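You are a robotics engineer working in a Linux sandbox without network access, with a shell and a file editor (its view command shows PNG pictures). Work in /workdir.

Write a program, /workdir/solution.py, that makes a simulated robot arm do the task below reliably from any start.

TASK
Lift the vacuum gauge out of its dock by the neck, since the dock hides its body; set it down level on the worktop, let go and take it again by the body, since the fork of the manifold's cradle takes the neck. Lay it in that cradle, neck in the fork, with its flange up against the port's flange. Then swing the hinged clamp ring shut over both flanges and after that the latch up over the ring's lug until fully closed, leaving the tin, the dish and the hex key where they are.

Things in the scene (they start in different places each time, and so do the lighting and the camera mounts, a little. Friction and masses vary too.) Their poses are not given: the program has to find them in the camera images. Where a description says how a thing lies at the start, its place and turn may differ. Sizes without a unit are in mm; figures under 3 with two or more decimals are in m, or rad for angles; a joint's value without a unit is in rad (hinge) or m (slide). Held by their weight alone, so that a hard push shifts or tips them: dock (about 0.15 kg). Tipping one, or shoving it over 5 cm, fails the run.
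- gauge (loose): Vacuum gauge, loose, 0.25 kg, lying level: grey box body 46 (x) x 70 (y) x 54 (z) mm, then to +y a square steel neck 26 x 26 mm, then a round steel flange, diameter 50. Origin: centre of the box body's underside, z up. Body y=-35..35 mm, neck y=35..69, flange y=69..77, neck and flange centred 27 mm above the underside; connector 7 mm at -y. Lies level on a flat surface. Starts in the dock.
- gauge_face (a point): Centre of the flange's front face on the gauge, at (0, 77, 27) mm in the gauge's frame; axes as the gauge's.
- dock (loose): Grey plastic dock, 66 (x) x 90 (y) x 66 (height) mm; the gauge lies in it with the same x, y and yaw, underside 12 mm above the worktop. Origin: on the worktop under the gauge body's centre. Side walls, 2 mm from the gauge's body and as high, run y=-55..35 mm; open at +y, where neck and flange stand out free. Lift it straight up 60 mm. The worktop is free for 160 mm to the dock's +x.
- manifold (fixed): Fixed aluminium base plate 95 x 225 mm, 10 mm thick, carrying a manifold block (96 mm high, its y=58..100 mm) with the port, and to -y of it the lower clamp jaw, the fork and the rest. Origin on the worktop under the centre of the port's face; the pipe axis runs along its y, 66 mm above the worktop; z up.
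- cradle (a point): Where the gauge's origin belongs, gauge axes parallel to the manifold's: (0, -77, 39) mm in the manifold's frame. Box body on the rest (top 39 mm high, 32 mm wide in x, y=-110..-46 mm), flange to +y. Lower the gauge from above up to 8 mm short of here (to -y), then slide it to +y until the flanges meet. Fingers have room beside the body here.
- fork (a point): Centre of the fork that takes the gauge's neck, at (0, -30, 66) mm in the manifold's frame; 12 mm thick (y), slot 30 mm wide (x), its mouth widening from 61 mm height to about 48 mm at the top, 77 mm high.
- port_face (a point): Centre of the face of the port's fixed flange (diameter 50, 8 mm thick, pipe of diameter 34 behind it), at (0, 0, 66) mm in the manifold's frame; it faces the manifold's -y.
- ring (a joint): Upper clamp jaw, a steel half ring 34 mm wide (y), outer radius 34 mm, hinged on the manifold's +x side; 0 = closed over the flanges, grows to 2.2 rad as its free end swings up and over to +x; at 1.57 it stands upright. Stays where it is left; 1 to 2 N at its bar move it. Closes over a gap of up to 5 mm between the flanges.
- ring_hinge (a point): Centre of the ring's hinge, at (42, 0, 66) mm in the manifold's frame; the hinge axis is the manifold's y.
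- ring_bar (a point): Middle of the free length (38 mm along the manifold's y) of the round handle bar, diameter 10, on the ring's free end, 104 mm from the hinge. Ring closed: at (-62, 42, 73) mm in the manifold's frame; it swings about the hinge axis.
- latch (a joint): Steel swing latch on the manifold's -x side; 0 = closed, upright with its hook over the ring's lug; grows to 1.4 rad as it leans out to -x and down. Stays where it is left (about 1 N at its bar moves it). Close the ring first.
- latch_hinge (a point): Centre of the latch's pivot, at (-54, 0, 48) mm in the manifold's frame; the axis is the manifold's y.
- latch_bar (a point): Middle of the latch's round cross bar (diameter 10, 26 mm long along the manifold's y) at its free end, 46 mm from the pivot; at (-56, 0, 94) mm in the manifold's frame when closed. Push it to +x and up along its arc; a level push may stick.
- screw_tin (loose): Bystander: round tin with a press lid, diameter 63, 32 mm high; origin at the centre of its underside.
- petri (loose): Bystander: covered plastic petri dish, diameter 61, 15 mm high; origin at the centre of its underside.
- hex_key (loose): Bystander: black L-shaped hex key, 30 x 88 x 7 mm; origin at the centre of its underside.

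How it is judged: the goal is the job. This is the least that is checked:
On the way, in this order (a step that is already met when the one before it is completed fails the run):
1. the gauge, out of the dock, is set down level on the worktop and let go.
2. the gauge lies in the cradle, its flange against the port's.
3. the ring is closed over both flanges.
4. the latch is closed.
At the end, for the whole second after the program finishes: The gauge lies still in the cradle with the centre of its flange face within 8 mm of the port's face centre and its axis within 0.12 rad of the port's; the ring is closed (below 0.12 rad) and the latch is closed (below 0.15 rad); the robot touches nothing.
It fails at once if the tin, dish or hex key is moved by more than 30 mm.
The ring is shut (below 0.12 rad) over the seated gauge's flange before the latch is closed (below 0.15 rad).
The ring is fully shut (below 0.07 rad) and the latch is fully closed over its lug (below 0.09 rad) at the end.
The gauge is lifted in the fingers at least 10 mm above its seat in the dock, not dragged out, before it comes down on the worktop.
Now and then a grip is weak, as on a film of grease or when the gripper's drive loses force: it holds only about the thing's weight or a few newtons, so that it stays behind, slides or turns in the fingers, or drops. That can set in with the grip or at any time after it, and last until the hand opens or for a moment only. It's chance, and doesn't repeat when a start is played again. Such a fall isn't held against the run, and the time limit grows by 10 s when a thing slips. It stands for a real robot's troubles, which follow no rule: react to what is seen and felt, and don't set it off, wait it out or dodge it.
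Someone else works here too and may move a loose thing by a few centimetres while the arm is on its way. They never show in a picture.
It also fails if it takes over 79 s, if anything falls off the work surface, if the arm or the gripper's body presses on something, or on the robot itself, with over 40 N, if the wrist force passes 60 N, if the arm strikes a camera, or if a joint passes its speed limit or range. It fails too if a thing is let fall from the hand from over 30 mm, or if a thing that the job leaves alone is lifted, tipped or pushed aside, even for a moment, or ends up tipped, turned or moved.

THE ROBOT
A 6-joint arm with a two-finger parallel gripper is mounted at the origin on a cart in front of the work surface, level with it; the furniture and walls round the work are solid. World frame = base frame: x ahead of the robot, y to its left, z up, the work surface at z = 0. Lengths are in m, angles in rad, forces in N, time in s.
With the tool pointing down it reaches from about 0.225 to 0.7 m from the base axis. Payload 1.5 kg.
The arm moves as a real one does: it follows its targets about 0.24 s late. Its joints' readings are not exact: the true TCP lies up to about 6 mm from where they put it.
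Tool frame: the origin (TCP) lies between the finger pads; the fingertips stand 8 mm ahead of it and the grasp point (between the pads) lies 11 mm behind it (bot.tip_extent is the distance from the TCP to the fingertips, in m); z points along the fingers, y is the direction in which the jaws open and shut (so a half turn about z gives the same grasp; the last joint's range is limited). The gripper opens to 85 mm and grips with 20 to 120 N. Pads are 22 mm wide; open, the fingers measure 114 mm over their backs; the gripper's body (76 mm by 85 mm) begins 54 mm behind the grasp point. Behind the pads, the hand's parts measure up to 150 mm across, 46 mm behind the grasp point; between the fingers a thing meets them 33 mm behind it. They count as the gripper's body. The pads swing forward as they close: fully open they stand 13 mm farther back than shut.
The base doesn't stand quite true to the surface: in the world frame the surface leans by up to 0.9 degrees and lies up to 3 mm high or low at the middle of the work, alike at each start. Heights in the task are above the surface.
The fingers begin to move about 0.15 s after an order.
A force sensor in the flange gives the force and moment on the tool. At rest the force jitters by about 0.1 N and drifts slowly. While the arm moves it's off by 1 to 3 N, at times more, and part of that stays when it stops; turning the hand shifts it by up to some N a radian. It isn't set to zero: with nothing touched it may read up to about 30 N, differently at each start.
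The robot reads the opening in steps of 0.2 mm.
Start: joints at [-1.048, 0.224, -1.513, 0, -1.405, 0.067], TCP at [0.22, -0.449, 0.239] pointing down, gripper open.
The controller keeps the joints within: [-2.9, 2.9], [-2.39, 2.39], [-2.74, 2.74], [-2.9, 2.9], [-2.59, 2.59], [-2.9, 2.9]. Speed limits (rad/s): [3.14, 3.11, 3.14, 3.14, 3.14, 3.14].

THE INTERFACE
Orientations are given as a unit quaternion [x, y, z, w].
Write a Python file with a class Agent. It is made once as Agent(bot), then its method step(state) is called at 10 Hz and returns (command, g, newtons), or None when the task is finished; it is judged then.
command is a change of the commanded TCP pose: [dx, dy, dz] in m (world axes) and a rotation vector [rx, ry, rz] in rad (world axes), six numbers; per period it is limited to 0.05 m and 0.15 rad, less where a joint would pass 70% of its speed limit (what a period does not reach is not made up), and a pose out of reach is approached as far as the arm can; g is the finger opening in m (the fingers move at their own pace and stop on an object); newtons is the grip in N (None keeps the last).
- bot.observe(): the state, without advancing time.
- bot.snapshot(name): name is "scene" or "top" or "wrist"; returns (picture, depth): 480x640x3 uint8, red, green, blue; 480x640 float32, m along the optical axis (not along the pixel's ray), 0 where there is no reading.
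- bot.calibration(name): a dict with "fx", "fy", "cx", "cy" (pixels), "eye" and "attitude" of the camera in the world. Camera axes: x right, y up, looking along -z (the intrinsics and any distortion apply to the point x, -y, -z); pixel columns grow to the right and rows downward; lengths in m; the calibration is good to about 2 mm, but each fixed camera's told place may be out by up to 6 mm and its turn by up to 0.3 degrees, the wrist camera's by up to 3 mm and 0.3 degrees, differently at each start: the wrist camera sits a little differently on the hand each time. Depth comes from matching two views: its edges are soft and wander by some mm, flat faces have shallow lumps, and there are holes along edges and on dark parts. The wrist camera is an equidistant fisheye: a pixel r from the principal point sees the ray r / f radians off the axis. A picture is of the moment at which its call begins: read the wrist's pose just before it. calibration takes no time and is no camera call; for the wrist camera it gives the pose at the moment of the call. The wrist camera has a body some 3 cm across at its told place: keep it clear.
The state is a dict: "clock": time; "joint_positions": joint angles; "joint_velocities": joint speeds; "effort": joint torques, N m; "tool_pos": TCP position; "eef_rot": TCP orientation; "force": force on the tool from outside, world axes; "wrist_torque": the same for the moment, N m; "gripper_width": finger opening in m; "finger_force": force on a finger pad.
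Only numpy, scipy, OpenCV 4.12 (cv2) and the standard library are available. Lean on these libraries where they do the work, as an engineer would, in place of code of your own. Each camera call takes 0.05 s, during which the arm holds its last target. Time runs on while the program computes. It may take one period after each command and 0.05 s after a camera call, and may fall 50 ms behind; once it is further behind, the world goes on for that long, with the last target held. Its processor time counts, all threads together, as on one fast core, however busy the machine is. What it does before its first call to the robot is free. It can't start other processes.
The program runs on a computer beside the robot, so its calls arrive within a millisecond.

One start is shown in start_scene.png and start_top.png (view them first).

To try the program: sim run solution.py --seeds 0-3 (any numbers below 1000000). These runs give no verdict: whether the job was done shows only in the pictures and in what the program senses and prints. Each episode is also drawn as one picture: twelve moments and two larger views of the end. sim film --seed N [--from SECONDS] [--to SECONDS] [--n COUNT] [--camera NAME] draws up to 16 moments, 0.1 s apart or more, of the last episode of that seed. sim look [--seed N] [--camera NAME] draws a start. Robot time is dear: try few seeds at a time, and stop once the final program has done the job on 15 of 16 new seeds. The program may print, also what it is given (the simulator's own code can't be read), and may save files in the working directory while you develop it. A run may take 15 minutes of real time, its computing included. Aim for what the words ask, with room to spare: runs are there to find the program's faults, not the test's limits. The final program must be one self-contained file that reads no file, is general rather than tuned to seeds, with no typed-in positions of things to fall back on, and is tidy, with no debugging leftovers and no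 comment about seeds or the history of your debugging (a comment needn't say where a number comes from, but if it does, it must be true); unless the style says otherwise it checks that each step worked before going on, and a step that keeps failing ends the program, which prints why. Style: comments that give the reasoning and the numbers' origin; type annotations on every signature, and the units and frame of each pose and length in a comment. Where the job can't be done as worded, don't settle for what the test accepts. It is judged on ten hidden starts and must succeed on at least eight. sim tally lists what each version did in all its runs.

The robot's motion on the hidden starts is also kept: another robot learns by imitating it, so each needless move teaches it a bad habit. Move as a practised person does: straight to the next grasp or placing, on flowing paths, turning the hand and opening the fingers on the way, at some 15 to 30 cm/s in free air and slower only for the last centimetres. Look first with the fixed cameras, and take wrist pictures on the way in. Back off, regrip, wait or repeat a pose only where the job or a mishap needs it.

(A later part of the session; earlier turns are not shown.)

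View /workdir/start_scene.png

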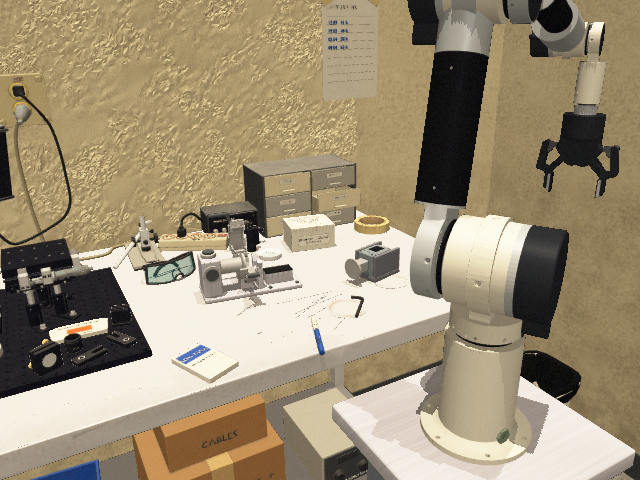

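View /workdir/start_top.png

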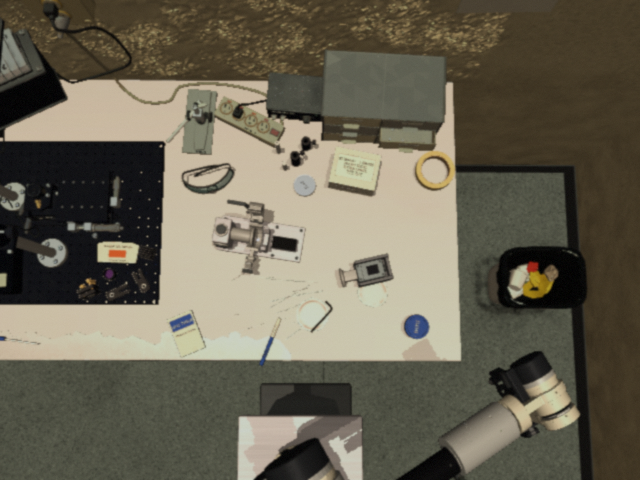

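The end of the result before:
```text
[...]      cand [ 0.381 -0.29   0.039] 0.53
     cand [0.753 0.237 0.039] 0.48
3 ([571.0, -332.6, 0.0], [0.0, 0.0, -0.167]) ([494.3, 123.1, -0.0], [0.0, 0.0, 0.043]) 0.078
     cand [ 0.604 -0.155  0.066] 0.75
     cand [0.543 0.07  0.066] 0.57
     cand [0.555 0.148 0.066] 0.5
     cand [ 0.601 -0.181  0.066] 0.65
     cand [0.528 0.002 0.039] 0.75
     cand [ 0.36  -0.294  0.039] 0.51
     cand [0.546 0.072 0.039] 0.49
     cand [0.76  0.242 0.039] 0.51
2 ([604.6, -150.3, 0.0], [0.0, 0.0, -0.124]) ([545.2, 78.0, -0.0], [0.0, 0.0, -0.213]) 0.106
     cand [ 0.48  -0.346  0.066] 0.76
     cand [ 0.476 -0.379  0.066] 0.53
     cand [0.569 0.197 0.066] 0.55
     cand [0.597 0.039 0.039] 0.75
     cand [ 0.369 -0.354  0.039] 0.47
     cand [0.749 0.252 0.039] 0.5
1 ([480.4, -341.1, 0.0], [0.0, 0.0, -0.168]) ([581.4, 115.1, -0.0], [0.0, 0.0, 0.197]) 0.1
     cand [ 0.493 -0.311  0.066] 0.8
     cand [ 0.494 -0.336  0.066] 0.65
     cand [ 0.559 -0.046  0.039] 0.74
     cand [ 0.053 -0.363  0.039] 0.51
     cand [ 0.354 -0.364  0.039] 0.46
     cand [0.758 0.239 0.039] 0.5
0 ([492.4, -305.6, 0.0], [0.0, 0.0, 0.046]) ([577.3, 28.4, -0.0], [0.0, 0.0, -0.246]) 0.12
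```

```bash
cd /workdir; sed -i 's/best, likeness, tried = None, 0.5, \[\].*/best, likeness, tried = None, 0.6, []  # measured: the right thing scores over 0.7, other things under 0.6/' p1.py
cat > p2.py <<'E'


def ring_from_above(view: View, manifold: Pose) -> float:
    """A first idea of the open ring's angle: where along its arc the top picture is darkest."""
    angles = np.linspace(np.pi / 2, RING.widest, 32)
    along = np.outer(np.linspace(-0.7, 0.7, 8) * RING.half_length, [0, 1, 0])
    bars = np.array([RING.bar(angle) + along for angle in angles])
    return float(angles[view.sample(view.grey, to_world(manifold, bars)).mean(1).argmin()])


def free_spot(views: Sequence[View], origin: Pose, cradle: Pose) -> Pose:
    """A pose on the worktop near `origin` (itself on the worktop) with room for gauge and fingers."""
    cell = 5 * MM
    y, x = np.mgrid[-50:51, -50:51] * cell
    ground = to_world(origin, np.dstack([x, y, 0 * x]))
    free = np.zeros(x.shape, bool)
    for view in views:
        # Bare worktop has been seen at its own depth and is not black, as the thin hex key is.
        depth = view.sample(cv2.medianBlur(view.depth, 5), ground, cv2.INTER_NEAREST)
        free |= (np.abs(depth - view.project(ground)[1]) < 3 * MM) & (view.sample(view.grey, ground) > 55)
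    room = cv2.distanceTransform(free.astype(np.uint8), cv2.DIST_L2, 5) * cell
    # Around the gauge's origin: its own outline, and the open fingers' way from neck to body.
    outline = (np.abs(x) < 26 * MM) & (-46 * MM < y) & (y < 81 * MM) | (np.abs(x) < 51 * MM) & (-11 * MM < y) & (y < 66 * MM)
    room = cv2.erode(room, outline[34:-34, 34:-34].astype(np.uint8), borderValue=0)
    way = np.hypot(x, y) + np.linalg.norm(ground - cradle[:3, 3], axis=2)
    # Room up to 20 mm is worth a longer way, and so is the dock's +x side, where no bystanders stand.
    cost = way - 10 * np.minimum(room, 20 * MM) + 0.1 * (x < 0)
    cost[(room < 8 * MM) | (np.hypot(ground[..., 0], ground[..., 1]) > 0.7)] = np.inf
    if np.isinf(cost.min()):
        return origin @ shift(x=100)  # the middle of the stretch that the task keeps free
    return origin @ pose((x.flat[cost.argmin()], y.flat[cost.argmin()], 0))


# ---------------------------------------------------------------- moving

# The hand over a level thing: fingers down, jaws along its x, camera on its -y side. From there
# the camera sees the display in both grasps, and it is the nearer of the two turns from the start.
DOWN = pose(turn=np.pi * np.array([1, -1, 0]) / np.sqrt(2))
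PERIOD = 0.1
FAST, CARRY, CAREFUL, CREEP = 0.32, 0.28, 0.14, 0.02  # top speeds, m/s
# The arm's links (m), fitted to its joint and TCP readings.
SHOULDER_HEIGHT, UPPER_ARM, FOREARM, WRIST_TO_TCP = 0.261, 0.357, 0.425, 0.3


def coordinates(tool: Pose) -> Array:
    """A tool pose as position (m) and rotation vector (rad) away from DOWN, world axes."""
    return np.append(tool[:3, 3], Rotation.from_matrix(tool[:3, :3] @ DOWN[:3, :3].T).as_rotvec())


def elbow_angle(tool: Pose) -> float:
    wrist = to_world(tool, np.array([0, 0, -WRIST_TO_TCP])) - (0, 0, SHOULDER_HEIGHT)
    return float(np.arccos(np.clip((wrist @ wrist - UPPER_ARM ** 2 - FOREARM ** 2) / (2 * UPPER_ARM * FOREARM), -1, 1)))


def minimum_jerk(share: float) -> float:
    return share ** 3 * (10 - 15 * share + 6 * share ** 2)


class Path:
    """The commanded tool pose as a sum of smooth strokes.

    Strokes may overlap, which rounds corners and lets a correction join a move under way."""

    def __init__(self, tool: Pose) -> None:
        self.time = 0.0
        self.sent = tool
        self.stop_at(tool)

    def stop_at(self, tool: Pose) -> None:
        self.base = coordinates(tool)
        self.goal = self.base.copy()
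        self.end = self.time
        self.strokes: list[tuple[float, float, Callable[[float], Array]]] = []

    def add(self, shape: Callable[[float], Array], duration: float) -> None:
        """Start a stroke; `shape` gives its change of coordinates at each share of its duration."""
        self.strokes.append((self.time, duration, shape))
        self.goal = self.goal + shape(1.0)
        self.end = max(self.end, self.time + duration)

    def head_for(self, tool: Pose, speed: float) -> None:
        change = coordinates(tool) - self.goal
        length, angle = np.linalg.norm(change[:3]), np.linalg.norm(change[3:])
        if length > 0.4 * MM or angle > 0.005:  # less is the camera's noise
            # A minimum-jerk stroke peaks at 1.875 L/T and 5.77 L/T^2; allow 1 rad/s and 0.9 m/s^2.
            duration = max(1.875 * length / speed, 1.875 * angle, np.sqrt(5.77 * length / 0.9), 0.3)
            self.add(lambda share: change * minimum_jerk(share), duration)

    def at(self, time: float) -> Pose:
        values = self.base + sum(shape(min((time - start) / duration, 1.0)) for start, duration, shape in self.strokes)
        return pose(values[:3], values[3:]) @ DOWN

    def advance(self, elapsed: float) -> Array:
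        """The next command. The controller drops what it cannot do in a period, so the path is
        slowed to stay below that; near full stretch the elbow sets the limit (0.22 rad a period)."""
        while True:
            tool = self.at(self.time + elapsed)
            length, angle = apart(tool, self.sent)
            excess = max(length / 0.045, angle / 0.13, abs(elbow_angle(tool) - elbow_angle(self.sent)) / 0.18)
            if excess <= 1 or elapsed < 0.01:
                break
            elapsed *= 0.85
        command = np.append(tool[:3, 3] - self.sent[:3, 3], Rotation.from_matrix(tool[:3, :3] @ self.sent[:3, :3].T).as_rotvec())
        self.time, self.sent = self.time + elapsed, tool
        return command


@dataclass(frozen=True)
class Grasp:
    name: str
    tool: Pose  # gauge frame
    width: float  # m, of the part between the pads
    opening: float  # m, on the way in


# The 22 mm pads go in the middle of the 34 mm neck, or near the centre of mass on the body. At
# 26 mm above the underside they cover the part, and the body's top stays 16 mm clear of the palm.
NECK = Grasp("neck", shift(0, 52.5, 26) @ DOWN, 26 * MM, 52 * MM)
BODY = Grasp("body", shift(0, 3, 26) @ DOWN, 46 * MM, 66 * MM)
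GRIP = 90.0  # N; held by the neck, the gauge's weight has a lever of some 40 mm on the pads
POINTING = 2 * MM  # the opening for pushing a lever: shut, but the pads do not press on each other
FINGER_BACK = 11 * MM  # from the middle of the pointing fingers to their backs at the tip, measured
FINGERTIP = 8 * MM


def ring_push(angle: float) -> Pose:
    """Tool pose (manifold frame) that has the ring at this angle.

    The bar first goes sideways and then down, so the touch rolls from the finger's back round
    its corner to its tip. Unlike a grasp, a push cannot bind on the hinge."""
    angles = (0.0, 0.45, 0.75, 1.1, 1.5)
    corner_x = np.interp(angle, angles, (-FINGER_BACK, -1 * MM, 3.5 * MM, BAR_RADIUS, BAR_RADIUS))
    corner_z = np.interp(angle, angles, (BAR_RADIUS, BAR_RADIUS, 3.5 * MM, -2 * MM, -8 * MM))
    return pose(RING.bar(angle) + (corner_x + FINGER_BACK, 0, corner_z + FINGERTIP)) @ DOWN


def latch_push(angle: float) -> Pose:
    """Tool pose (manifold frame) that has the latch at this angle.

    The finger's back pushes the bar and slides up it a little, so friction helps to lift. For a
    latch that leans far out the hand leans too, to keep the push within 0.75 rad of the arc."""
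    lean = 0.7 * max(angle - 0.45, 0)
    depth = np.interp(angle, (0, 0.8), (6 * MM, 10 * MM))  # of the fingertip below the bar's centre
    return pose(LATCH.bar(angle), (0, -lean, 0)) @ pose((-BAR_RADIUS - FINGER_BACK, 0, FINGERTIP - depth)) @ DOWN


# ---------------------------------------------------------------- the job

class Mishap(Exception):
    """A step went wrong in a way that another try may mend."""


class Failure(Exception):
    """The job cannot go on."""


class Agent:
    def __init__(self, bot: Any) -> None:
        self.bot = bot
        self.state = bot.observe()
        self.path = Path(tool_pose(self.state))
        self.clock = self.state["clock"] - PERIOD  # when the last command went out
        self.opening = NECK.opening
        self.usual_force = self.state["force"]  # N, world axes: the reading with nothing touched
        self.worktop = self.gauge = self.manifold = np.eye(4)  # the first look sets these
        self.views: list[View] = []  # the latest wrist pictures from above the things
        self.picture_time = -np.inf
        self.gauge_time = -np.inf  # when the wrist camera last saw the gauge
        self.manifold_fixed = False  # whether it has seen two of the plate's screws at once
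        self.grasp = NECK
        self.held: Optional[Pose] = None  # the gauge in the tool frame, while it is in the hand
        self.unpacked = False  # whether the gauge has lain level on the worktop, let go
        self.angles: dict[str, Optional[float]] = {RING.name: None, LATCH.name: None}
        self.job = self.work()

    def step(self, state: dict) -> Optional[tuple[Array, float, float]]:
        self.state = state
        try:
            next(self.job)
        except StopIteration:
            return None
        except Failure as reason:
            self.say(f"giving up: {reason}")
            return None
        now = self.bot.observe()["clock"]  # pictures take time
        elapsed, self.clock = min(now - self.clock, 1.5 * PERIOD), now
        return self.path.advance(elapsed), self.opening, GRIP

    def say(self, text: str) -> None:
        print(f"{self.state['clock']:5.1f} s  {text}")

    @property
    def tool(self) -> Pose:
        return tool_pose(self.state)

    # ---- watching

    def wrist_view(self) -> View:
        view = View(self.bot, "wrist")
        self.picture_time = self.state["clock"]
        # The arm's errors tilt the picture differently from place to place, so the nearest worktop counts.
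        worktop = fit_worktop(view.cloud(6), view.tool[:3, 3], 0.2, 1 * MM)
        if worktop is not None:
            self.worktop = worktop
        if view.tool[2, 3] > 0.08:
            self.views = self.views[-5:] + [view]
        return view

    def watch_gauge(self) -> None:
        """Update the gauge's pose, in the world and in the hand, and the manifold's if it is near."""
        view = self.wrist_view()
        gauge = find_gauge(view, self.gauge if self.held is None else view.tool @ self.held)
        if gauge is not None:
            display = gauge @ DISPLAY
            if display[:3, 2] @ self.worktop[:3, 2] > np.cos(0.03):
                # It is level, and the wide worktop gives that more exactly than its small top.
                gauge = frame_on(display[:3, 3], self.worktop[:3, 2], display[:3, 1]) @ inverse(DISPLAY)
            self.gauge, self.gauge_time = gauge, self.state["clock"]
            if self.held is not None:
                self.held = inverse(view.tool) @ gauge
        self.see_manifold(view)

    def see_manifold(self, view: View) -> None:
        if np.linalg.norm((view.tool - self.manifold @ REST)[:2, 3]) < 0.17:
            self.manifold, screws = refine_manifold(view, laid_on(self.worktop, self.manifold))
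            self.manifold_fixed |= screws >= 2

    def watch_levers(self) -> None:
        view = self.wrist_view()
        self.manifold = laid_on(self.worktop, self.manifold)
        self.see_manifold(view)
        for lever in (RING, LATCH):
            angle = lever_angle(view, self.manifold, lever)
            if angle is not None:
                self.angles[lever.name] = angle

    def height(self, frame: Pose) -> float:
        """Height (m) of a frame's origin above the worktop."""
        return float(to_local(self.worktop, frame[:3, 3])[2])

    def tilt(self, frame: Pose) -> float:
        return float(np.arccos(np.clip(frame[:3, 2] @ self.worktop[:3, 2], -1, 1)))

    def seated(self) -> bool:
        """Whether the gauge was last seen in the cradle; the ring closes over a gap of up to 5 mm."""
        face = shift(0, 77, 27)
        distance, angle = apart(self.gauge @ face, self.manifold @ CRADLE @ face)
        return distance < 3.5 * MM and angle < 0.08

    # ---- motion

    def tick(self, watch: Optional[Callable[[], None]] = None, limit: float = 20.0) -> Steps:
        """One period, with a picture in every other one. A force over `limit` (N) is a mishap."""
        yield
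        force = self.state["force"] - self.usual_force
        if np.linalg.norm(force) > limit:
            raise Mishap(f"met a force of {np.linalg.norm(force):.0f} N")
        if np.linalg.norm(force) < 3:  # follow the sensor's drift, but not a touch
            self.usual_force = self.usual_force + 0.3 * force
        if self.held is not None and self.state["gripper_width"] < self.grasp.width - 6 * MM:
            self.held = None
            raise Mishap("the gauge dropped")
        if watch and self.state["clock"] > self.picture_time + 2 * PERIOD:
            watch()

    def glide(self, target: Callable[[], Pose], speed: float, watch: Optional[Callable[[], None]] = None,
              lead: float = 0.0) -> Steps:
        """Move to a tool pose that may change on the way. Returns `lead` (s) early, for the next move to blend in."""
        self.path.head_for(target(), speed)
        end = self.path.end
        while self.path.time < end - lead - PERIOD / 2:
            yield from self.tick(watch)
            goal = self.path.goal
            self.path.head_for(target(), speed)
            if np.linalg.norm((self.path.goal - goal)[:3]) > 6 * MM:  # too much to make up during the next move
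                end = max(end, self.path.end + lead / 2)

    def arrive(self, within: float, watch: Optional[Callable[[], None]] = None) -> Steps:
        """Let the arm, which follows late, come to `within` (m) of the path's end."""
        while np.linalg.norm(self.state["tool_pos"] - self.path.goal[:3]) > within:
            if self.path.time > self.path.end + 1:
                if np.linalg.norm(self.state["tool_pos"] - self.path.goal[:3]) > within + 3 * MM:
                    self.path.sent = self.tool  # the controller has dropped part of the way
                    raise Mishap("the arm did not arrive")
                return
            yield from self.tick(watch)

    def press(self, direction: Array, reach: float, force: float, watch: Optional[Callable[[], None]] = None) -> Steps:
        """Creep up to `reach` (m) along a world direction and stop on meeting `force` (N). Returns whether it did."""
        change = np.append(direction * reach, np.zeros(3))
        self.path.add(lambda share: change * share, reach / CREEP)
        while self.path.time < self.path.end + 3 * PERIOD:
            yield from self.tick(watch, 35.0)
            if (self.usual_force - self.state["force"]) @ direction > force:
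                # Take back only the lead of the command over the arm along the push.
                goal = pose(self.path.goal[:3], self.path.goal[3:]) @ DOWN
                goal[:3, 3] -= direction * ((goal[:3, 3] - self.state["tool_pos"]) @ direction)
                self.path.stop_at(goal)
                return True
        return False

    def rise(self, height: float, speed: float, watch: Optional[Callable[[], None]] = None, lead: float = 0.0) -> Steps:
        """Move straight up from the path's end until the TCP is `height` (m) above the worktop."""
        tool = pose(self.path.goal[:3], self.path.goal[3:]) @ DOWN
        tool[:3, 3] += self.worktop[:3, 2] * max(height - self.height(tool), 0)
        yield from self.glide(lambda: tool, speed, watch, lead)

    def let_go(self) -> Steps:
        """Open the fingers wide enough to pass the body, and wait until the pads are clear."""
        self.held, self.opening = None, BODY.opening
        for _ in range(10):
            yield from self.tick(limit=45.0)
            if self.state["gripper_width"] > max(self.grasp.width + 3 * MM, 36 * MM):
                break
        self.usual_force = self.state["force"]

    # ---- the gauge

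    def choose_grasp(self) -> Grasp:
        """The body if the gauge is out of the dock with room for the fingers beside it, else the neck."""
        if not self.views:
            return NECK
        x, y, z = to_local(self.gauge, self.views[-1].cloud(3, self.gauge[:3, 3], 0.09)).T / MM
        beside = (np.abs(np.abs(x) - 38) < 10) & (np.abs(y - 3) < 14) & (20 < z) & (z < 70)
        return BODY if beside.sum() < 60 else NECK  # soft edges leave a few points in empty space

    def take(self) -> Steps:
        """Grip the gauge, following it with the wrist camera on the way in."""
        x, y, z = to_local(self.gauge, self.state["tool_pos"]) / MM
        if abs(x) < 5 and -10 < y < 60 and z < 35 and self.unpacked and apart(self.tool, self.gauge @ BODY.tool)[1] < 0.1:
            self.grasp = BODY  # the open fingers are astride it and need only slide along
        else:
            self.grasp = self.choose_grasp()
            if self.height(self.tool) < 0.1:
                yield from self.rise(0.11, FAST, self.watch_gauge, lead=0.2)
            self.opening = self.grasp.opening
            # 75 mm above the grasp the fingertips are 39 mm over the body.
            yield from self.glide(lambda: self.gauge @ shift(z=75) @ self.grasp.tool, FAST, self.watch_gauge, lead=0.35)
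            if self.gauge_time < self.state["clock"] - 0.6:
                raise Mishap("the gauge is not where it was")
        aimed_at = self.gauge

        def watch() -> None:
            self.watch_gauge()
            if apart(self.gauge @ self.grasp.tool, aimed_at @ self.grasp.tool)[0] > 6 * MM:
                raise Mishap("the gauge was moved")

        yield from self.glide(lambda: self.gauge @ self.grasp.tool, 0.2, watch)
        yield from self.arrive(5 * MM, watch)  # the rest goes by before the fingers get there
        self.opening = 0.0
        for _ in range(12):
            before = self.state["gripper_width"]
            yield from self.tick(limit=40.0)
            if self.state["gripper_width"] < self.grasp.width + 3 * MM and before - self.state["gripper_width"] < 1 * MM:
                break
        if abs(self.state["gripper_width"] - self.grasp.width) > 3 * MM:
            raise Mishap(f"the fingers missed the {self.grasp.name}")
        self.held = inverse(self.tool) @ self.gauge
        self.watch_gauge()
        self.say(f"holding the gauge by the {self.grasp.name}")

    def holding_at(self, gauge: Pose) -> Pose:
        """The tool pose that puts the held gauge at a pose, however it sits in the fingers now."""
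        return gauge @ inverse(self.held)

    def lift(self, height: float, lead: float) -> Steps:
        """Raise the gauge straight up until its underside is `height` (m) above the worktop.

        If it slips on the way, a fresh grip is safer than going on, so it is put back."""
        start, gripped = self.tool, self.held

        def watch() -> None:
            self.watch_gauge()
            distance, angle = apart(self.held, gripped)
            if distance > 4 * MM or angle > 0.08:
                raise Mishap("the gauge slips")

        try:
            yield from self.rise(self.height(start) + height - self.height(start @ gripped), CARRY, watch, lead)
        except Mishap:
            if self.held is not None:
                # The grasped spot goes back to where it came from, even if it has sunk between the pads.
                spot = self.grasp.tool[:3, 3]
                sunk = max((to_world(self.held, spot) - to_world(gripped, spot))[2], 0)
                self.path.stop_at(self.tool)
                yield from self.glide(lambda: start @ pose((0, 0, -sunk - 4 * MM)), CAREFUL, lead=0.1)
                yield from self.press(-self.worktop[:3, 2], sunk + 4 * MM, 4.0)
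                yield from self.let_go()
            raise

    def set_down(self) -> Steps:
        """Take the gauge out of the dock, lay it level on a free spot of the worktop and let go."""
        spot = free_spot(self.views, laid_on(self.worktop, self.gauge), self.manifold @ CRADLE)
        # At 95 mm it clears the dock's 66 mm walls even if its tail sags in the fingers.
        yield from self.lift(95 * MM, lead=0.25)
        yield from self.glide(lambda: self.holding_at(laid_on(self.worktop, spot) @ shift(z=95)), CARRY, self.watch_gauge, lead=0.35)
        yield from self.glide(lambda: self.holding_at(laid_on(self.worktop, spot) @ shift(z=4)), 0.22, self.watch_gauge, lead=0.1)
        yield from self.press(-self.worktop[:3, 2], 10 * MM, 3.0)
        yield from self.let_go()
        self.watch_gauge()
        self.check_unpacked()
        if not self.unpacked:
            raise Mishap("the gauge does not lie level on the worktop")
        self.say("the gauge lies on the worktop")

    def check_unpacked(self) -> None:
        self.unpacked |= abs(self.height(self.gauge)) < 4 * MM and self.tilt(self.gauge) < 0.05

    def lay_in_cradle(self) -> Steps:
        """Lower the gauge into the cradle 5 mm short, slide it up to the port's flange and let go."""
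        x, y, _ = to_local(self.manifold @ CRADLE, self.gauge[:3, 3])
        # From behind, 97 mm clears the dock, the latch and the port's flange; from the side it has to pass over the ring.
        height = 97 if abs(x) < 30 * MM - 1.2 * y and y < 20 * MM else 185
        yield from self.lift(height * MM, lead=0.3)

        def over_cradle(above: float) -> Pose:
            """Tool pose with the gauge `above` (mm) its place."""
            return self.holding_at(self.manifold @ CRADLE @ shift(0, -5, above))

        yield from self.glide(lambda: over_cradle(height - 39), CARRY, self.watch_gauge, lead=0.2)
        deadline = self.state["clock"] + 1.5
        while not self.manifold_fixed:  # the top camera alone is too coarse for the fork's 2 mm of play
            if self.state["clock"] > deadline:
                raise Mishap("the manifold's plate does not show")
            yield from self.tick(self.watch_gauge)
        yield from self.glide(lambda: over_cradle(3), 0.1, self.watch_gauge, lead=0.1)
        yield from self.press(-self.manifold[:3, 2], 8 * MM, 3.0)
        yield from self.press(self.manifold[:3, 1], 10 * MM, 8.0)
        yield from self.let_go()
        self.watch_gauge()
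        if not self.seated():
            raise Mishap("the gauge is not seated")

    def recover(self) -> Steps:
        """Get clear after a mishap and, unless the gauge is still in the hand, look for it."""
        self.path.stop_at(self.tool)
        for _ in range(3):  # the force dies away as the command comes back to the arm
            yield from self.tick(limit=np.inf)
        self.usual_force = self.state["force"]
        if self.held is not None:
            return
        self.opening = max(self.opening, NECK.opening, self.grasp.opening)
        self.watch_gauge()
        if self.gauge_time < self.state["clock"]:
            yield from self.rise(0.2, FAST, self.watch_gauge)
            yield from self.arrive(10 * MM, self.watch_gauge)
        if self.gauge_time < self.state["clock"] - 0.6:
            raise Failure("the gauge is not to be seen")
        self.check_unpacked()

    def seat_gauge(self) -> Steps:
        mishaps = 0
        while self.held is not None or not (self.unpacked and self.seated()):
            try:
                if mishaps and self.upset:
                    self.upset = False
                    yield from self.recover()
                elif self.held is None:
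                    yield from self.take()
                elif self.grasp is NECK or not self.unpacked:
                    yield from self.set_down()
                else:
                    yield from self.lay_in_cradle()
            except Mishap as mishap:
                self.say(str(mishap))
                mishaps, self.upset = mishaps + 1, True
                if mishaps > 6:
                    raise Failure("the gauge could not be seated") from mishap
        self.say("the gauge is seated")

    # ---- the clamp

    def sweep(self, push: Callable[[float], Pose], start: float, stop: float, speed: float) -> Steps:
        """Follow a lever's arc from one angle to another, at a mean `speed` (rad/s)."""
        manifold = self.manifold
        origin = self.path.goal
        # The finger starts a little off the bar; that gap closes early in the stroke.
        gap = origin - coordinates(manifold @ push(start))

        def shape(share: float) -> Array:
            done = (1 - np.cos(np.pi * share)) / 2
            return coordinates(manifold @ push(start + (stop - start) * done)) + gap * max(1 - 4 * done, 0) - origin

        self.path.add(shape, max(abs(start - stop) / speed, 0.8))
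        while self.path.time < self.path.end - 2 * PERIOD:
            yield from self.tick(self.watch_levers, 30.0)

    def angle(self, lever: Lever) -> float:
        """The lever's angle as last seen, or its widest if it has not been seen."""
        angle = self.angles[lever.name]
        return lever.widest if angle is None else float(np.clip(angle, 0, lever.widest))

    def close_ring(self, guess: float) -> Steps:
        def behind_bar(angle: float) -> Pose:
            return shift(x=10) @ ring_push(angle)

        def above_bar() -> Pose:
            tool = behind_bar(guess if self.angles[RING.name] is None else self.angle(RING))
            tool[2, 3] = 190 * MM
            return self.manifold @ tool

        def watch() -> None:
            if self.height(self.tool) > 90 * MM:  # the fingertips will be above the gauge when they move
                self.opening = POINTING
            self.watch_levers()

        yield from self.rise(190 * MM, FAST, watch, lead=0.5)
        self.opening = POINTING
        yield from self.glide(above_bar, FAST, self.watch_levers, lead=0.15)
        yield from self.glide(lambda: self.manifold @ behind_bar(self.angle(RING)), CAREFUL, self.watch_levers, lead=0.15)
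        yield from self.sweep(ring_push, self.angle(RING), 0.06, 1.1)
        if not (yield from self.press(-self.manifold[:3, 2], 14 * MM, 6.0)):
            raise Mishap("the ring's stop was not felt")

    def close_latch(self) -> Steps:
        def behind_bar() -> Pose:
            return shift(x=-8) @ latch_push(self.angle(LATCH))

        self.angles[RING.name] = None
        yield from self.glide(lambda: self.manifold @ shift(-4, 42, 10) @ behind_bar(), CAREFUL, self.watch_levers, lead=0.25)
        yield from self.glide(lambda: self.manifold @ behind_bar(), CAREFUL, self.watch_levers, lead=0.1)
        self.say(f"ring {self.angles}")
        yield from self.sweep(latch_push, self.angle(LATCH), 0.08, 0.9)
        if not (yield from self.press(self.manifold[:3, 0], 12 * MM, 6.0)):
            raise Mishap("the latch's stop was not felt")

    def work(self) -> Steps:
        view = View(self.bot, "top")
        dock, manifold = survey(view)
        if dock is None or manifold is None:
            raise Failure("the top camera does not show the dock and the manifold")
        self.gauge, self.manifold = dock @ DOCK_SEAT, manifold
        guess = ring_from_above(view, manifold)
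        self.say(f"guess {guess}")
        yield from self.seat_gauge()
        try:
            yield from self.close_ring(guess)
            yield from self.close_latch()
        except Mishap as m:
            raise Failure(str(m))
        away = self.manifold @ shift(-12, 0, 50) @ latch_push(0)
        yield from self.glide(lambda: away, CAREFUL, self.watch_levers)
        yield from self.arrive(5 * MM, self.watch_levers)
        self.say(f"end {self.angles}")
E
cat > devtail.py <<'E'

import pickle as _pk, glob as _gl, time as _tm
_A=Agent
class _Bot:
    def __init__(s,b): s.b=b; s.shots=[]
    def observe(s): return s.b.observe()
    def calibration(s,n): return s.b.calibration(n)
    def snapshot(s,n):
        st=s.b.observe();c=s.b.calibration(n);r=s.b.snapshot(n);s.shots.append((n,st,c)+tuple(r));return r
class Agent(_A):
    def __init__(s,bot):
        s._b=_Bot(bot); s._log=[]; super().__init__(s._b)
    def step(s,st):
        t=_tm.process_time()
        try: r=super().step(st)
        except Exception:
            import traceback; traceback.print_exc(); print(traceback.format_exc()); r=None
        g=s.job;names=[]
        while g is not None and hasattr(g,'gi_code'): names.append(g.gi_code.co_name); g=g.gi_yieldfrom
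        s._log.append(dict(st=st,sent=s.path.sent,gauge=s.gauge,man=s.manifold,top=s.worktop,held=s.held,uf=s.usual_force,op=s.opening,ph=names,ang=dict(s.angles),fix=s.manifold_fixed,cpu=_tm.process_time()-t,gt=s.gauge_time))
        if r is None:
            k=len(_gl.glob('d/r*.pkl')); print('log',k)
            _pk.dump((s._log,[x[:4]+(x[4],) for x in s._b.shots]),open(f'd/r{k}.pkl','wb'))
        return r
E
cat > show.py <<'E'
import sys,pickle
exec(open('solution.py').read())
L,S=pickle.load(open(f'd/r{sys.argv[1]}.pkl','rb'))
a=float(sys.argv[2]) if len(sys.argv)>2 else 0;b=float(sys.argv[3]) if len(sys.argv)>3 else 99
def f(v,p=1): return ' '.join(f'{x:6.{p}f}' for x in v)
prev=None
for l in L:
    st=l['st'];T=tool_pose(st);sp=0 if prev is None else np.linalg.norm(st['tool_pos']-prev['tool_pos'])/(st['clock']-prev['clock']);prev=st
    if not a<=st['clock']<=b: continue
    ph=[p for p in l['ph'] if p not in('work','seat_gauge','tick')]
    F=l['man'] if any(p in ph for p in('lay_in_cradle','close_ring','close_latch')) or 'seat_gauge' not in l['ph'] else l['gauge'] if 'take' in ph else laid_on(l['top'],L[0]['gauge'])
    h='' if l['held'] is None else 'H'+f(inverse(l['held'])[:3,3]*1e3)+f' {apart(inverse(l["held"]),DOWN)[1]:.3f}'
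    if 'seat_gauge' not in l['ph']: h=' '.join('-' if v is None else f'{v:.2f}' for v in l['ang'].values())
    print(f"{st['clock']:5.2f} {'.'.join(p[:6] for p in ph):20s} p{f(to_local(F,T[:3,3])*1e3)} v{sp*100:3.0f} F{f((st['force']-l['uf'])@F[:3,:3])} w{st['gripper_width']*1e3:5.1f} ff{st['finger_force']:3.0f} {h} {'M'+f(l['man'][:3,3]*1e3)+' %.3f'%coordinates(l['man']@DOWN)[5] if 'lay_in_cradle' in ph else ''} {'*' if l['fix'] else ''}")
E
cat > mk.sh <<'E'
cat p1.py p2.py > solution.py; cat solution.py devtail.py > dev.py
E
sh mk.sh; sim run dev.py --seeds 0; python3 show.py 0
```

```text
seed 0: stopped at 35.92 s: the program stopped with an error, or used up its computing time (35.92 s, 0.07 s of it while the program computed)
  peaks (forces smoothed over 0.04 s; joint_speed as a share of its limit): {'wrist_N': 22.74, 'joint_speed': 0.27}
  printed:
    Traceback (most recent call last):
      File "/workdir/dev.py", line 958, in step
        _pk.dump((s._log,[x[:4]+(x[4],) for x in s._b.shots]),open(f'd/r{k}.pkl','wb'))
        ~~~~~~~~^^^^^^^^^^^^^^^^^^^^^^^^^^^^^^^^^^^^^^^^^^^^^^^^^^^^^^^^^^^^^^^^^^^^^^^
    OSError: [Errno 27] File too large
      0.0 s  guess 1.9970310731596441
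      3.6 s  holding the gauge by the neck
      6.2 s  the gauge lies on the worktop
      7.4 s  holding the gauge by the body
     11.7 s  the gauge is not seated
     12.8 s  holding the gauge by the body
     15.7 s  the gauge is not seated
     16.9 s  holding the gauge by the body
     19.8 s  the gauge is not seated
     20.8 s  holding the gauge by the body
     23.8 s  the gauge is not seated
     24.9 s  holding the gauge by the body
     27.8 s  the gauge is not seated
     28.8 s  holding the gauge by the body
     31.8 s  the gauge is not seated
     33.0 s  holding the gauge by the body
     35.9 s  the gauge is not seated
     35.9 s  giving up: the gauge could not be seated
    log 0
seed 0 drawn, picture: /workdir/pics/film_13_0.png
1 run
Traceback (most recent call last):
  File "/workdir/show.py", line 3, in <module>
    L,S=pickle.load(open(f'd/r{sys.argv[1]}.pkl','rb'))
        ~~~~~~~~~~~^^^^^^^^^^^^^^^^^^^^^^^^^^^^^^^^^^^^
_pickle.UnpicklingError: pickle data was truncated
```

```bash
cd /workdir; ls -la d/r0.pkl; rm d/r0.pkl; df -h . | tail -1; python3 - <<'E'
s=open('devtail.py').read()
s=s.replace("""_pk.dump((s._log,[x[:4]+(x[4],) for x in s._b.shots]),open(f'd/r{k}.pkl','wb'))""","""_pk.dump((s._log,None),open(f'd/r{k}.pkl','wb'))
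            sh=[x[:4]+((x[4]*1e4).astype('u2'),) for x in s._b.shots]
            for i in range(0,len(sh),10): _pk.dump(sh[i:i+10],open(f'd/s{k}_{i:03d}.pkl','wb'))""")
open('devtail.py','w').write(s)
E
sed -i 's/if mishaps > 6/if mishaps > 1/' p2.py; sh mk.sh; sim run dev.py --seeds 0; python3 show.py 0 0 13
```

View /workdir/pics/film_13_0.png

```text
-rw-r--r-- 1 agent agent 67108864 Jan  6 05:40 d/r0.pkl
/dev/vda        252G  2.1G   80G   3% /
seed 0: ran (17.32 s, 0.12 s of it while the program computed)
  peaks (forces smoothed over 0.04 s; joint_speed as a share of its limit): {'wrist_N': 21.91, 'joint_speed': 0.28}
  printed:
      0.0 s  guess 1.9970310731596441
      3.6 s  holding the gauge by the neck
      6.2 s  the gauge lies on the worktop
      7.3 s  holding the gauge by the body
     11.8 s  the gauge is not seated
     12.8 s  holding the gauge by the body
     15.9 s  the gauge is not seated
     15.9 s  giving up: the gauge could not be seated
    log 0
seed 0 drawn, picture: /workdir/pics/film_14_0.png
1 run
 0.00 take.glide           p-278.7 -130.5  226.7 v  0 F   0.0    0.0    0.0 w 85.4 ff  0   
 0.20 take.glide           p-278.7 -130.5  226.7 v  0 F  -0.2   -0.0   -0.2 w 85.4 ff  0   
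 0.35 take.glide           p-278.7 -130.5  226.7 v  0 F   0.1    0.3    0.2 w 73.3 ff  0   
 0.45 take.glide           p-277.1 -129.8  226.7 v  2 F  -0.2   -0.2    0.2 w 59.0 ff  0   
 0.60 take.glide           p-269.2 -126.0  223.5 v  6 F  -0.5   -0.4   -0.1 w 52.0 ff  0   
 0.70 take.glide           p-261.2 -121.5  210.3 v 11 F  -0.6   -0.1    0.0 w 52.0 ff  0   
 0.85 take.glide           p-242.2 -109.2  202.0 v 16 F   0.5   -0.8    0.1 w 52.0 ff  0   
 0.95 take.glide           p-224.0  -99.9  197.0 v 21 F  -0.1   -0.7   -0.5 w 52.0 ff  0   
 1.10 take.glide           p-193.5  -79.3  189.1 v 25 F   0.9    0.3   -0.3 w 52.0 ff  0   
 1.20 take.glide           p-172.7  -66.0  184.1 v 26 F   1.4    0.6   -0.0 w 52.0 ff  0   
 1.35 take.glide           p-139.3  -43.1  169.8 v 29 F   0.4    0.3   -0.9 w 52.0 ff  0   
 1.45 take.glide           p-117.9  -28.2  160.8 v 28 F   0.8   -1.3    0.6 w 52.0 ff  0   
 1.60 take.glide           p -88.0   -4.1  142.7 v 28 F   0.9    0.9   -0.2 w 52.0 ff  0   
 1.70 take.glide           p -69.0    9.3  134.0 v 25 F   0.7   -0.5    0.0 w 52.0 ff  0   
 1.85 take.glide           p -42.0   27.1  121.6 v 23 F   1.5   -0.4   -0.3 w 52.0 ff  0   
 1.95 take.glide           p -28.8   36.2  115.7 v 17 F   1.4   -0.2   -0.1 w 52.0 ff  0   
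 2.10 take.glide           p -13.7   46.1  108.4 v 13 F   0.1   -0.3    0.3 w 52.0 ff  0   
 2.20 take.glide           p  -7.6   49.3  105.7 v  8 F  -0.2   -0.3    0.2 w 52.0 ff  0   
 2.35 take.glide           p  -2.6   51.2  102.1 v  4 F   0.3   -0.4    0.2 w 52.0 ff  0   
 2.45 take.glide           p   0.3   51.0   97.2 v  6 F  -0.0    0.4    0.2 w 52.0 ff  0   
 2.60 take.glide           p   2.6   50.5   80.2 v 11 F   0.1   -0.6    0.1 w 52.0 ff  0   
 2.70 take.glide           p   2.2   51.2   63.8 v 16 F   0.2    0.3   -0.6 w 52.0 ff  0   
 2.85 take.arrive          p   1.2   51.8   41.7 v 15 F   0.2   -0.7   -0.1 w 52.0 ff  0   
 2.95 take.arrive          p   1.1   52.1   33.9 v  8 F   0.4    0.1    0.1 w 52.0 ff  0   
 3.10 take                 p   1.0   52.1   29.2 v  3 F   0.4    0.3    0.0 w 52.0 ff  0   
 3.20 take                 p   1.0   52.2   28.1 v  1 F  -0.1   -0.3    0.0 w 52.0 ff  0   
 3.30 take                 p   0.9   52.2   27.4 v  1 F   0.1   -0.1   -0.0 w 46.1 ff  0   
 3.40 take                 p   0.8   52.3   27.1 v  0 F  -0.1   -0.1    0.1 w 31.2 ff  0   
 3.50 take                 p   0.9   52.2   27.2 v  0 F   0.2    4.9   16.4 w 24.2 ff 92   
 3.60 set_do.lift.rise.glide p   2.5   54.1   39.7 v  0 F  -0.4    4.2   15.8 w 24.2 ff 92 H   0.5   52.2   27.1 0.003  
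 3.75 set_do.lift.rise.glide p   2.5   54.1   39.7 v  0 F  -0.1    4.1   15.6 w 24.2 ff 92 H   0.5   52.2   27.1 0.003  
 3.85 set_do.lift.rise.glide p   2.5   54.0   39.7 v  0 F  -0.3    4.2   15.8 w 24.2 ff 92 H   0.5   52.2   27.1 0.003  
 4.00 set_do.lift.rise.glide p  -0.7   55.5   43.6 v  3 F  -0.5    0.6   -4.4 w 24.2 ff 89 H   0.5   52.2   27.1 0.003  
 4.10 set_do.glide         p  -2.1   56.2   56.8 v 13 F  -0.4   -0.3   -4.3 w 24.2 ff 89 H   0.4   52.5   27.8 0.013  
 4.25 set_do.glide         p   0.7   54.7   85.3 v 19 F   0.2   -0.5   -1.6 w 24.2 ff 89 H   0.4   52.5   27.8 0.013  
 4.35 set_do.glide         p   1.8   54.9   99.3 v 14 F  -1.1   -0.6   -3.4 w 24.2 ff 89 H   0.4   52.4   27.6 0.005  
 4.50 set_do.glide         p  11.7   56.7  115.9 v 13 F  -1.2   -0.1   -2.8 w 24.2 ff 89 H   0.4   52.4   27.6 0.005  
 4.60 set_do.glide         p  26.0   60.2  123.6 v 16 F  -0.6    0.3   -1.3 w 24.2 ff 89 H   0.7   52.3   27.4 0.006  
 4.75 set_do.glide         p  55.9   68.8  125.9 v 21 F  -0.4   -0.7   -0.9 w 24.2 ff 89 H   0.7   52.3   27.4 0.006  
 4.85 set_do.glide         p  76.1   75.0  125.5 v 21 F   0.0   -0.4   -1.1 w 24.2 ff 89 H   0.8   52.2   27.3 0.008  
 5.00 set_do.glide         p 103.8   83.3  116.6 v 20 F   1.2    0.2   -0.2 w 24.2 ff 89 H   0.8   52.2   27.3 0.008  
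 5.10 set_do.glide         p 111.8   87.3  103.9 v 16 F  -0.9    0.7   -0.6 w 24.2 ff 89 H   0.6   52.2   27.3 0.007  
 5.25 set_do.press         p 119.6   89.4   76.4 v 19 F  -0.2   -0.8   -0.6 w 24.2 ff 89 H   0.6   52.2   27.3 0.007  
 5.35 set_do.press         p 123.7   88.6   61.4 v 16 F   0.6    0.4    0.6 w 24.2 ff 89 H   0.6   52.2   27.3 0.007  
 5.45 set_do.press         p 123.9   88.8   47.0 v 14 F  -0.2    0.2   -0.6 w 24.2 ff 89 H   0.6   52.2   27.3 0.007  
 5.55 set_do.press         p 122.8   89.4   36.9 v 10 F  -0.1    0.4   -0.1 w 24.2 ff 89 H   0.6   52.2   27.3 0.007  
 5.65 set_do.press         p 122.8   89.5   31.7 v  5 F  -0.4    0.2   -0.2 w 24.2 ff 89 H   0.6   52.2   27.3 0.007  
 5.75 set_do.press         p 123.0   89.6   28.4 v  3 F   0.3   -0.2   -0.1 w 24.2 ff 89 H   0.6   52.2   27.3 0.007  
 5.85 set_do.let_go        p 123.1   89.6   27.5 v  1 F  -2.8    4.0   19.3 w 24.2 ff 92   
 5.95 set_do.let_go        p 123.5   89.4   27.4 v  0 F  -2.9    4.0   22.7 w 24.2 ff 92   
 6.05 set_do.let_go        p 123.6   89.3   26.9 v  1 F  -0.0    0.0    1.8 w 30.1 ff  0   
 6.15 take.glide           p   0.6   52.4   26.5 v  0 F   0.0    0.0    0.0 w 44.8 ff  0   
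 6.30 take.glide           p   0.7   52.4   26.5 v  0 F   0.0    0.0    0.3 w 65.4 ff  0   
 6.40 take.glide           p  -0.1   52.5   26.3 v  1 F   0.2    0.4    0.4 w 65.9 ff  0   
 6.55 take.glide           p  -1.1   43.3   26.1 v  6 F  -0.7   -0.1   -0.1 w 65.9 ff  0   
 6.65 take.glide           p   0.1   31.5   26.8 v 12 F   0.6   -0.1   -0.1 w 65.9 ff  0   
 6.80 take.arrive          p   0.3   13.2   26.3 v 12 F  -0.3   -0.4    0.1 w 65.9 ff  0   
 6.90 take                 p   0.1    7.6   25.8 v  6 F  -0.2   -0.1    0.8 w 65.9 ff  0   
 7.05 take                 p   0.3    4.5   26.3 v  2 F   0.1   -0.1   -0.1 w 65.9 ff  0   
 7.15 take                 p   0.5    3.9   26.5 v  1 F  -0.1    0.3   -0.2 w 60.2 ff  0   
 7.25 take                 p   0.6    3.6   26.6 v  0 F   2.2    3.9   26.1 w 45.6 ff 28   
 7.35 lay_in.lift.rise.glide p 105.7 -270.6   34.1 v  0 F  -0.1    0.6    2.0 w 45.0 ff 93 H   0.6    3.5   26.9 0.002 M 577.3   28.4   -0.0 -0.246 
 7.50 lay_in.lift.rise.glide p 105.7 -270.6   34.1 v  0 F  -0.0    0.1    1.3 w 45.0 ff 93 H   0.6    3.5   26.9 0.002 M 577.3   28.4   -0.0 -0.246 
 7.60 lay_in.lift.rise.glide p 105.0 -270.8   34.1 v  1 F   0.9   -0.0   -3.7 w 45.0 ff 93 H   0.6    3.5   26.9 0.002 M 577.3   28.4   -0.0 -0.246 
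 7.75 lay_in.lift.rise.glide p 102.4 -270.9   38.5 v  3 F  -0.2   -0.2   -6.3 w 45.0 ff 93 H   0.6    3.5   26.9 0.002 M 577.3   28.4   -0.0 -0.246 
 7.85 lay_in.glide         p 102.8 -271.0   53.5 v 15 F   0.6    0.0   -5.6 w 45.0 ff 93 H   0.4    3.6   26.9 0.009 M 577.3   28.4   -0.0 -0.246 
 8.00 lay_in.glide         p 104.9 -271.2   85.0 v 21 F  -0.1   -0.6   -4.2 w 45.0 ff 93 H   0.4    3.6   26.9 0.009 M 577.3   28.4   -0.0 -0.246 
 8.10 lay_in.glide         p 104.0 -271.1  101.6 v 17 F   0.5    0.1   -4.1 w 45.0 ff 93 H   0.6    3.6   26.9 0.003 M 577.3   28.4   -0.0 -0.246 
 8.25 lay_in.glide         p 101.8 -269.8  120.8 v 13 F  -0.1   -1.9   -5.1 w 45.0 ff 93 H   0.6    3.6   26.9 0.003 M 577.3   28.4   -0.0 -0.246 
 8.35 lay_in.glide         p 100.5 -262.3  128.9 v 11 F   1.3   -2.6   -3.0 w 45.0 ff 93 H   0.8    3.5   26.9 0.007 M 577.3   28.4   -0.0 -0.246 
 8.50 lay_in.glide         p  87.9 -242.0  130.8 v 16 F   1.0   -0.8   -4.6 w 45.0 ff 93 H   0.8    3.5   26.9 0.007 M 577.3   28.4   -0.0 -0.246 
 8.60 lay_in.glide         p  80.8 -227.6  124.8 v 20 F   2.1   -2.2   -5.2 w 45.0 ff 93 H   0.6    3.6   26.9 0.002 M 578.5   30.7    3.7 -0.245 
 8.75 lay_in.glide         p  63.5 -194.5  124.8 v 25 F   2.3   -0.6   -4.5 w 45.0 ff 93 H   0.6    3.6   26.9 0.002 M 578.5   30.7    3.7 -0.245 
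 8.85 lay_in.glide         p  49.9 -171.3  125.0 v 26 F   1.0   -1.2   -5.8 w 45.0 ff 93 H   0.6    3.5   26.9 0.003 M 580.3   30.4    3.9 -0.245 
 9.00 lay_in.glide         p  30.8 -135.7  126.4 v 27 F   1.7   -1.8   -3.8 w 45.0 ff 93 H   0.6    3.5   26.9 0.003 M 580.3   30.4    3.9 -0.245 
 9.10 lay_in               p  21.1 -118.2  127.0 v 21 F   1.7   -1.4   -4.8 w 45.0 ff 93 H   0.6    3.6   26.9 0.004 M 580.4   31.7    4.0 -0.243 
 9.25 lay_in               p   9.8  -96.8  127.2 v 16 F   2.4   -1.1   -4.4 w 45.0 ff 93 H   0.6    3.6   26.9 0.004 M 580.4   31.7    4.0 -0.243 
 9.35 lay_in               p   5.8  -89.4  127.0 v  9 F   3.2   -1.2   -4.9 w 45.0 ff 93 H   0.6    3.6   26.9 0.004 M 580.6   32.6    4.0 -0.243 
 9.50 lay_in               p   2.3  -82.7  125.5 v  5 F   2.5   -1.6   -5.0 w 45.0 ff 93 H   0.6    3.6   26.9 0.004 M 580.6   32.6    4.0 -0.243 
 9.60 lay_in.glide         p   1.7  -81.2  124.9 v  2 F   3.1   -2.0   -4.2 w 45.0 ff 93 H   0.6    3.6   26.9 0.004 M 579.8   33.3    4.1 -0.236 *
 9.75 lay_in.glide         p   1.3  -80.4  124.6 v  1 F   2.7   -2.5   -4.6 w 45.0 ff 93 H   0.6    3.6   26.9 0.004 M 579.8   33.3    4.1 -0.236 *
 9.85 lay_in.glide         p   1.4  -80.3  124.3 v  0 F   3.0   -2.0   -4.1 w 45.0 ff 93 H   0.6    3.6   26.9 0.003 M 579.6   33.4    4.0 -0.234 *
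10.00 lay_in.glide         p   1.7  -79.9  123.0 v  1 F   2.7   -2.1   -4.4 w 45.0 ff 93 H   0.6    3.6   26.9 0.003 M 579.6   33.4    4.0 -0.234 *
10.10 lay_in.glide         p   2.5  -79.6  120.3 v  3 F   3.1   -1.6   -3.2 w 45.0 ff 93 H   0.8    3.6   26.9 0.007 M 579.4   33.4    4.0 -0.233 *
10.25 lay_in.glide         p   1.7  -79.4  107.8 v  8 F   1.7   -1.7   -4.2 w 45.0 ff 93 H   0.8    3.6   26.9 0.007 M 579.4   33.4    4.0 -0.233 *
10.35 lay_in.glide         p   1.8  -79.0   98.3 v 10 F   2.9   -2.4   -4.7 w 45.0 ff 93 H   0.7    3.6   26.9 0.003 M 579.0   33.3    4.0 -0.232 *
10.50 lay_in.press         p   1.1  -78.9   84.4 v  9 F   2.7   -1.7   -4.2 w 45.0 ff 93 H   0.7    3.6   26.9 0.003 M 579.0   33.3    4.0 -0.232 *
10.60 lay_in.press         p   1.1  -78.7   78.2 v  6 F   3.2   -1.7   -4.2 w 45.0 ff 93 H   0.7    3.6   26.9 0.003 M 579.0   33.3    4.0 -0.232 *
10.70 lay_in.press         p   1.1  -78.6   73.3 v  5 F   3.4   -1.6   -4.1 w 45.0 ff 93 H   0.7    3.6   26.9 0.003 M 579.0   33.3    4.0 -0.232 *
10.80 lay_in.press         p   1.0  -78.6   69.5 v  4 F   2.3   -2.1   -4.5 w 45.0 ff 93 H   0.7    3.6   26.9 0.003 M 579.0   33.3    4.0 -0.232 *
10.90 lay_in.press         p   1.0  -78.6   66.8 v  3 F   2.9   -1.5   -4.3 w 45.0 ff 93 H   0.7    3.6   26.9 0.003 M 579.0   33.3    4.0 -0.232 *
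11.00 lay_in.press         p   1.1  -78.6   66.4 v  0 F  -0.7   -0.4   18.7 w 45.0 ff 96 H   0.7    3.6   26.9 0.003 M 579.0   33.3    4.0 -0.232 *
11.10 lay_in.press         p   1.2  -78.6   66.4 v  0 F  -2.8   -2.1   19.8 w 45.0 ff 96 H   0.7    3.6   26.9 0.003 M 579.0   33.3    4.0 -0.232 *
11.20 lay_in.press         p   1.4  -78.5   66.4 v  0 F   0.4   -3.8   15.2 w 45.0 ff 96 H   0.7    3.6   26.9 0.003 M 579.0   33.3    4.0 -0.232 *
11.30 lay_in.press         p   1.4  -78.1   66.4 v  0 F   2.9   -5.7   11.3 w 45.0 ff 95 H   0.7    3.6   26.9 0.003 M 579.0   33.3    4.0 -0.232 *
11.40 lay_in.press         p   1.1  -76.7   66.4 v  1 F   3.0   -5.4   10.6 w 45.0 ff 95 H   0.7    3.6   26.9 0.003 M 579.0   33.3    4.0 -0.232 *
11.50 lay_in.press         p   0.8  -74.9   66.4 v  2 F   3.0   -5.0    9.0 w 45.0 ff 95 H   0.7    3.6   26.9 0.003 M 579.0   33.3    4.0 -0.232 *
11.60 lay_in.let_go        p   0.7  -74.2   66.4 v  1 F   1.7  -12.2    6.8 w 45.0 ff 95  M 579.0   33.3    4.0 -0.232 *
11.70 lay_in.let_go        p   0.7  -74.2   66.4 v  0 F   0.7  -13.7    5.6 w 45.0 ff 94  M 579.0   33.3    4.0 -0.232 *
11.80 recove               p  82.3  263.6   66.2 v  1 F   0.0    0.0    0.0 w 50.7 ff  0   *
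11.95 recove               p  82.1  264.3   65.9 v  1 F  -0.3   -0.4   -0.9 w 65.9 ff  0   *
12.05 recove               p  82.1  264.3   65.9 v  0 F  -0.6   -0.3   -0.6 w 65.9 ff  0   *
12.15 take.glide           p   0.2    5.0   26.3 v  0 F   0.0    0.0    0.0 w 65.9 ff  0   *
12.30 take.glide           p   0.2    5.0   26.3 v  0 F  -0.2    0.1   -0.1 w 65.9 ff  0   *
12.40 take                 p   0.2    5.0   26.3 v  0 F  -0.1    0.0    0.2 w 65.9 ff  0   *
12.55 take                 p  -0.4    4.9   26.3 v  0 F   0.1    0.0    0.2 w 65.9 ff  0   *
12.65 take                 p  -0.1    4.3   26.6 v  1 F   0.0    0.1   -0.0 w 60.2 ff  0   *
12.75 take                 p   0.4    3.5   27.0 v  1 F  -1.4    1.4   20.2 w 45.6 ff 27   *
12.85 lay_in.lift.rise.glide p   1.7  -69.0   66.8 v  1 F  -0.2    0.3   -0.7 w 45.0 ff 93 H   0.7    3.5   27.3 0.005 M 576.7   27.6    4.0 -0.231 *
13.00 lay_in.lift.rise.glide p   1.7  -69.4   66.8 v  0 F   0.4    0.1    0.5 w 45.0 ff 93 H   0.7    3.5   27.3 0.005 M 576.7   27.6    4.0 -0.231 *
```

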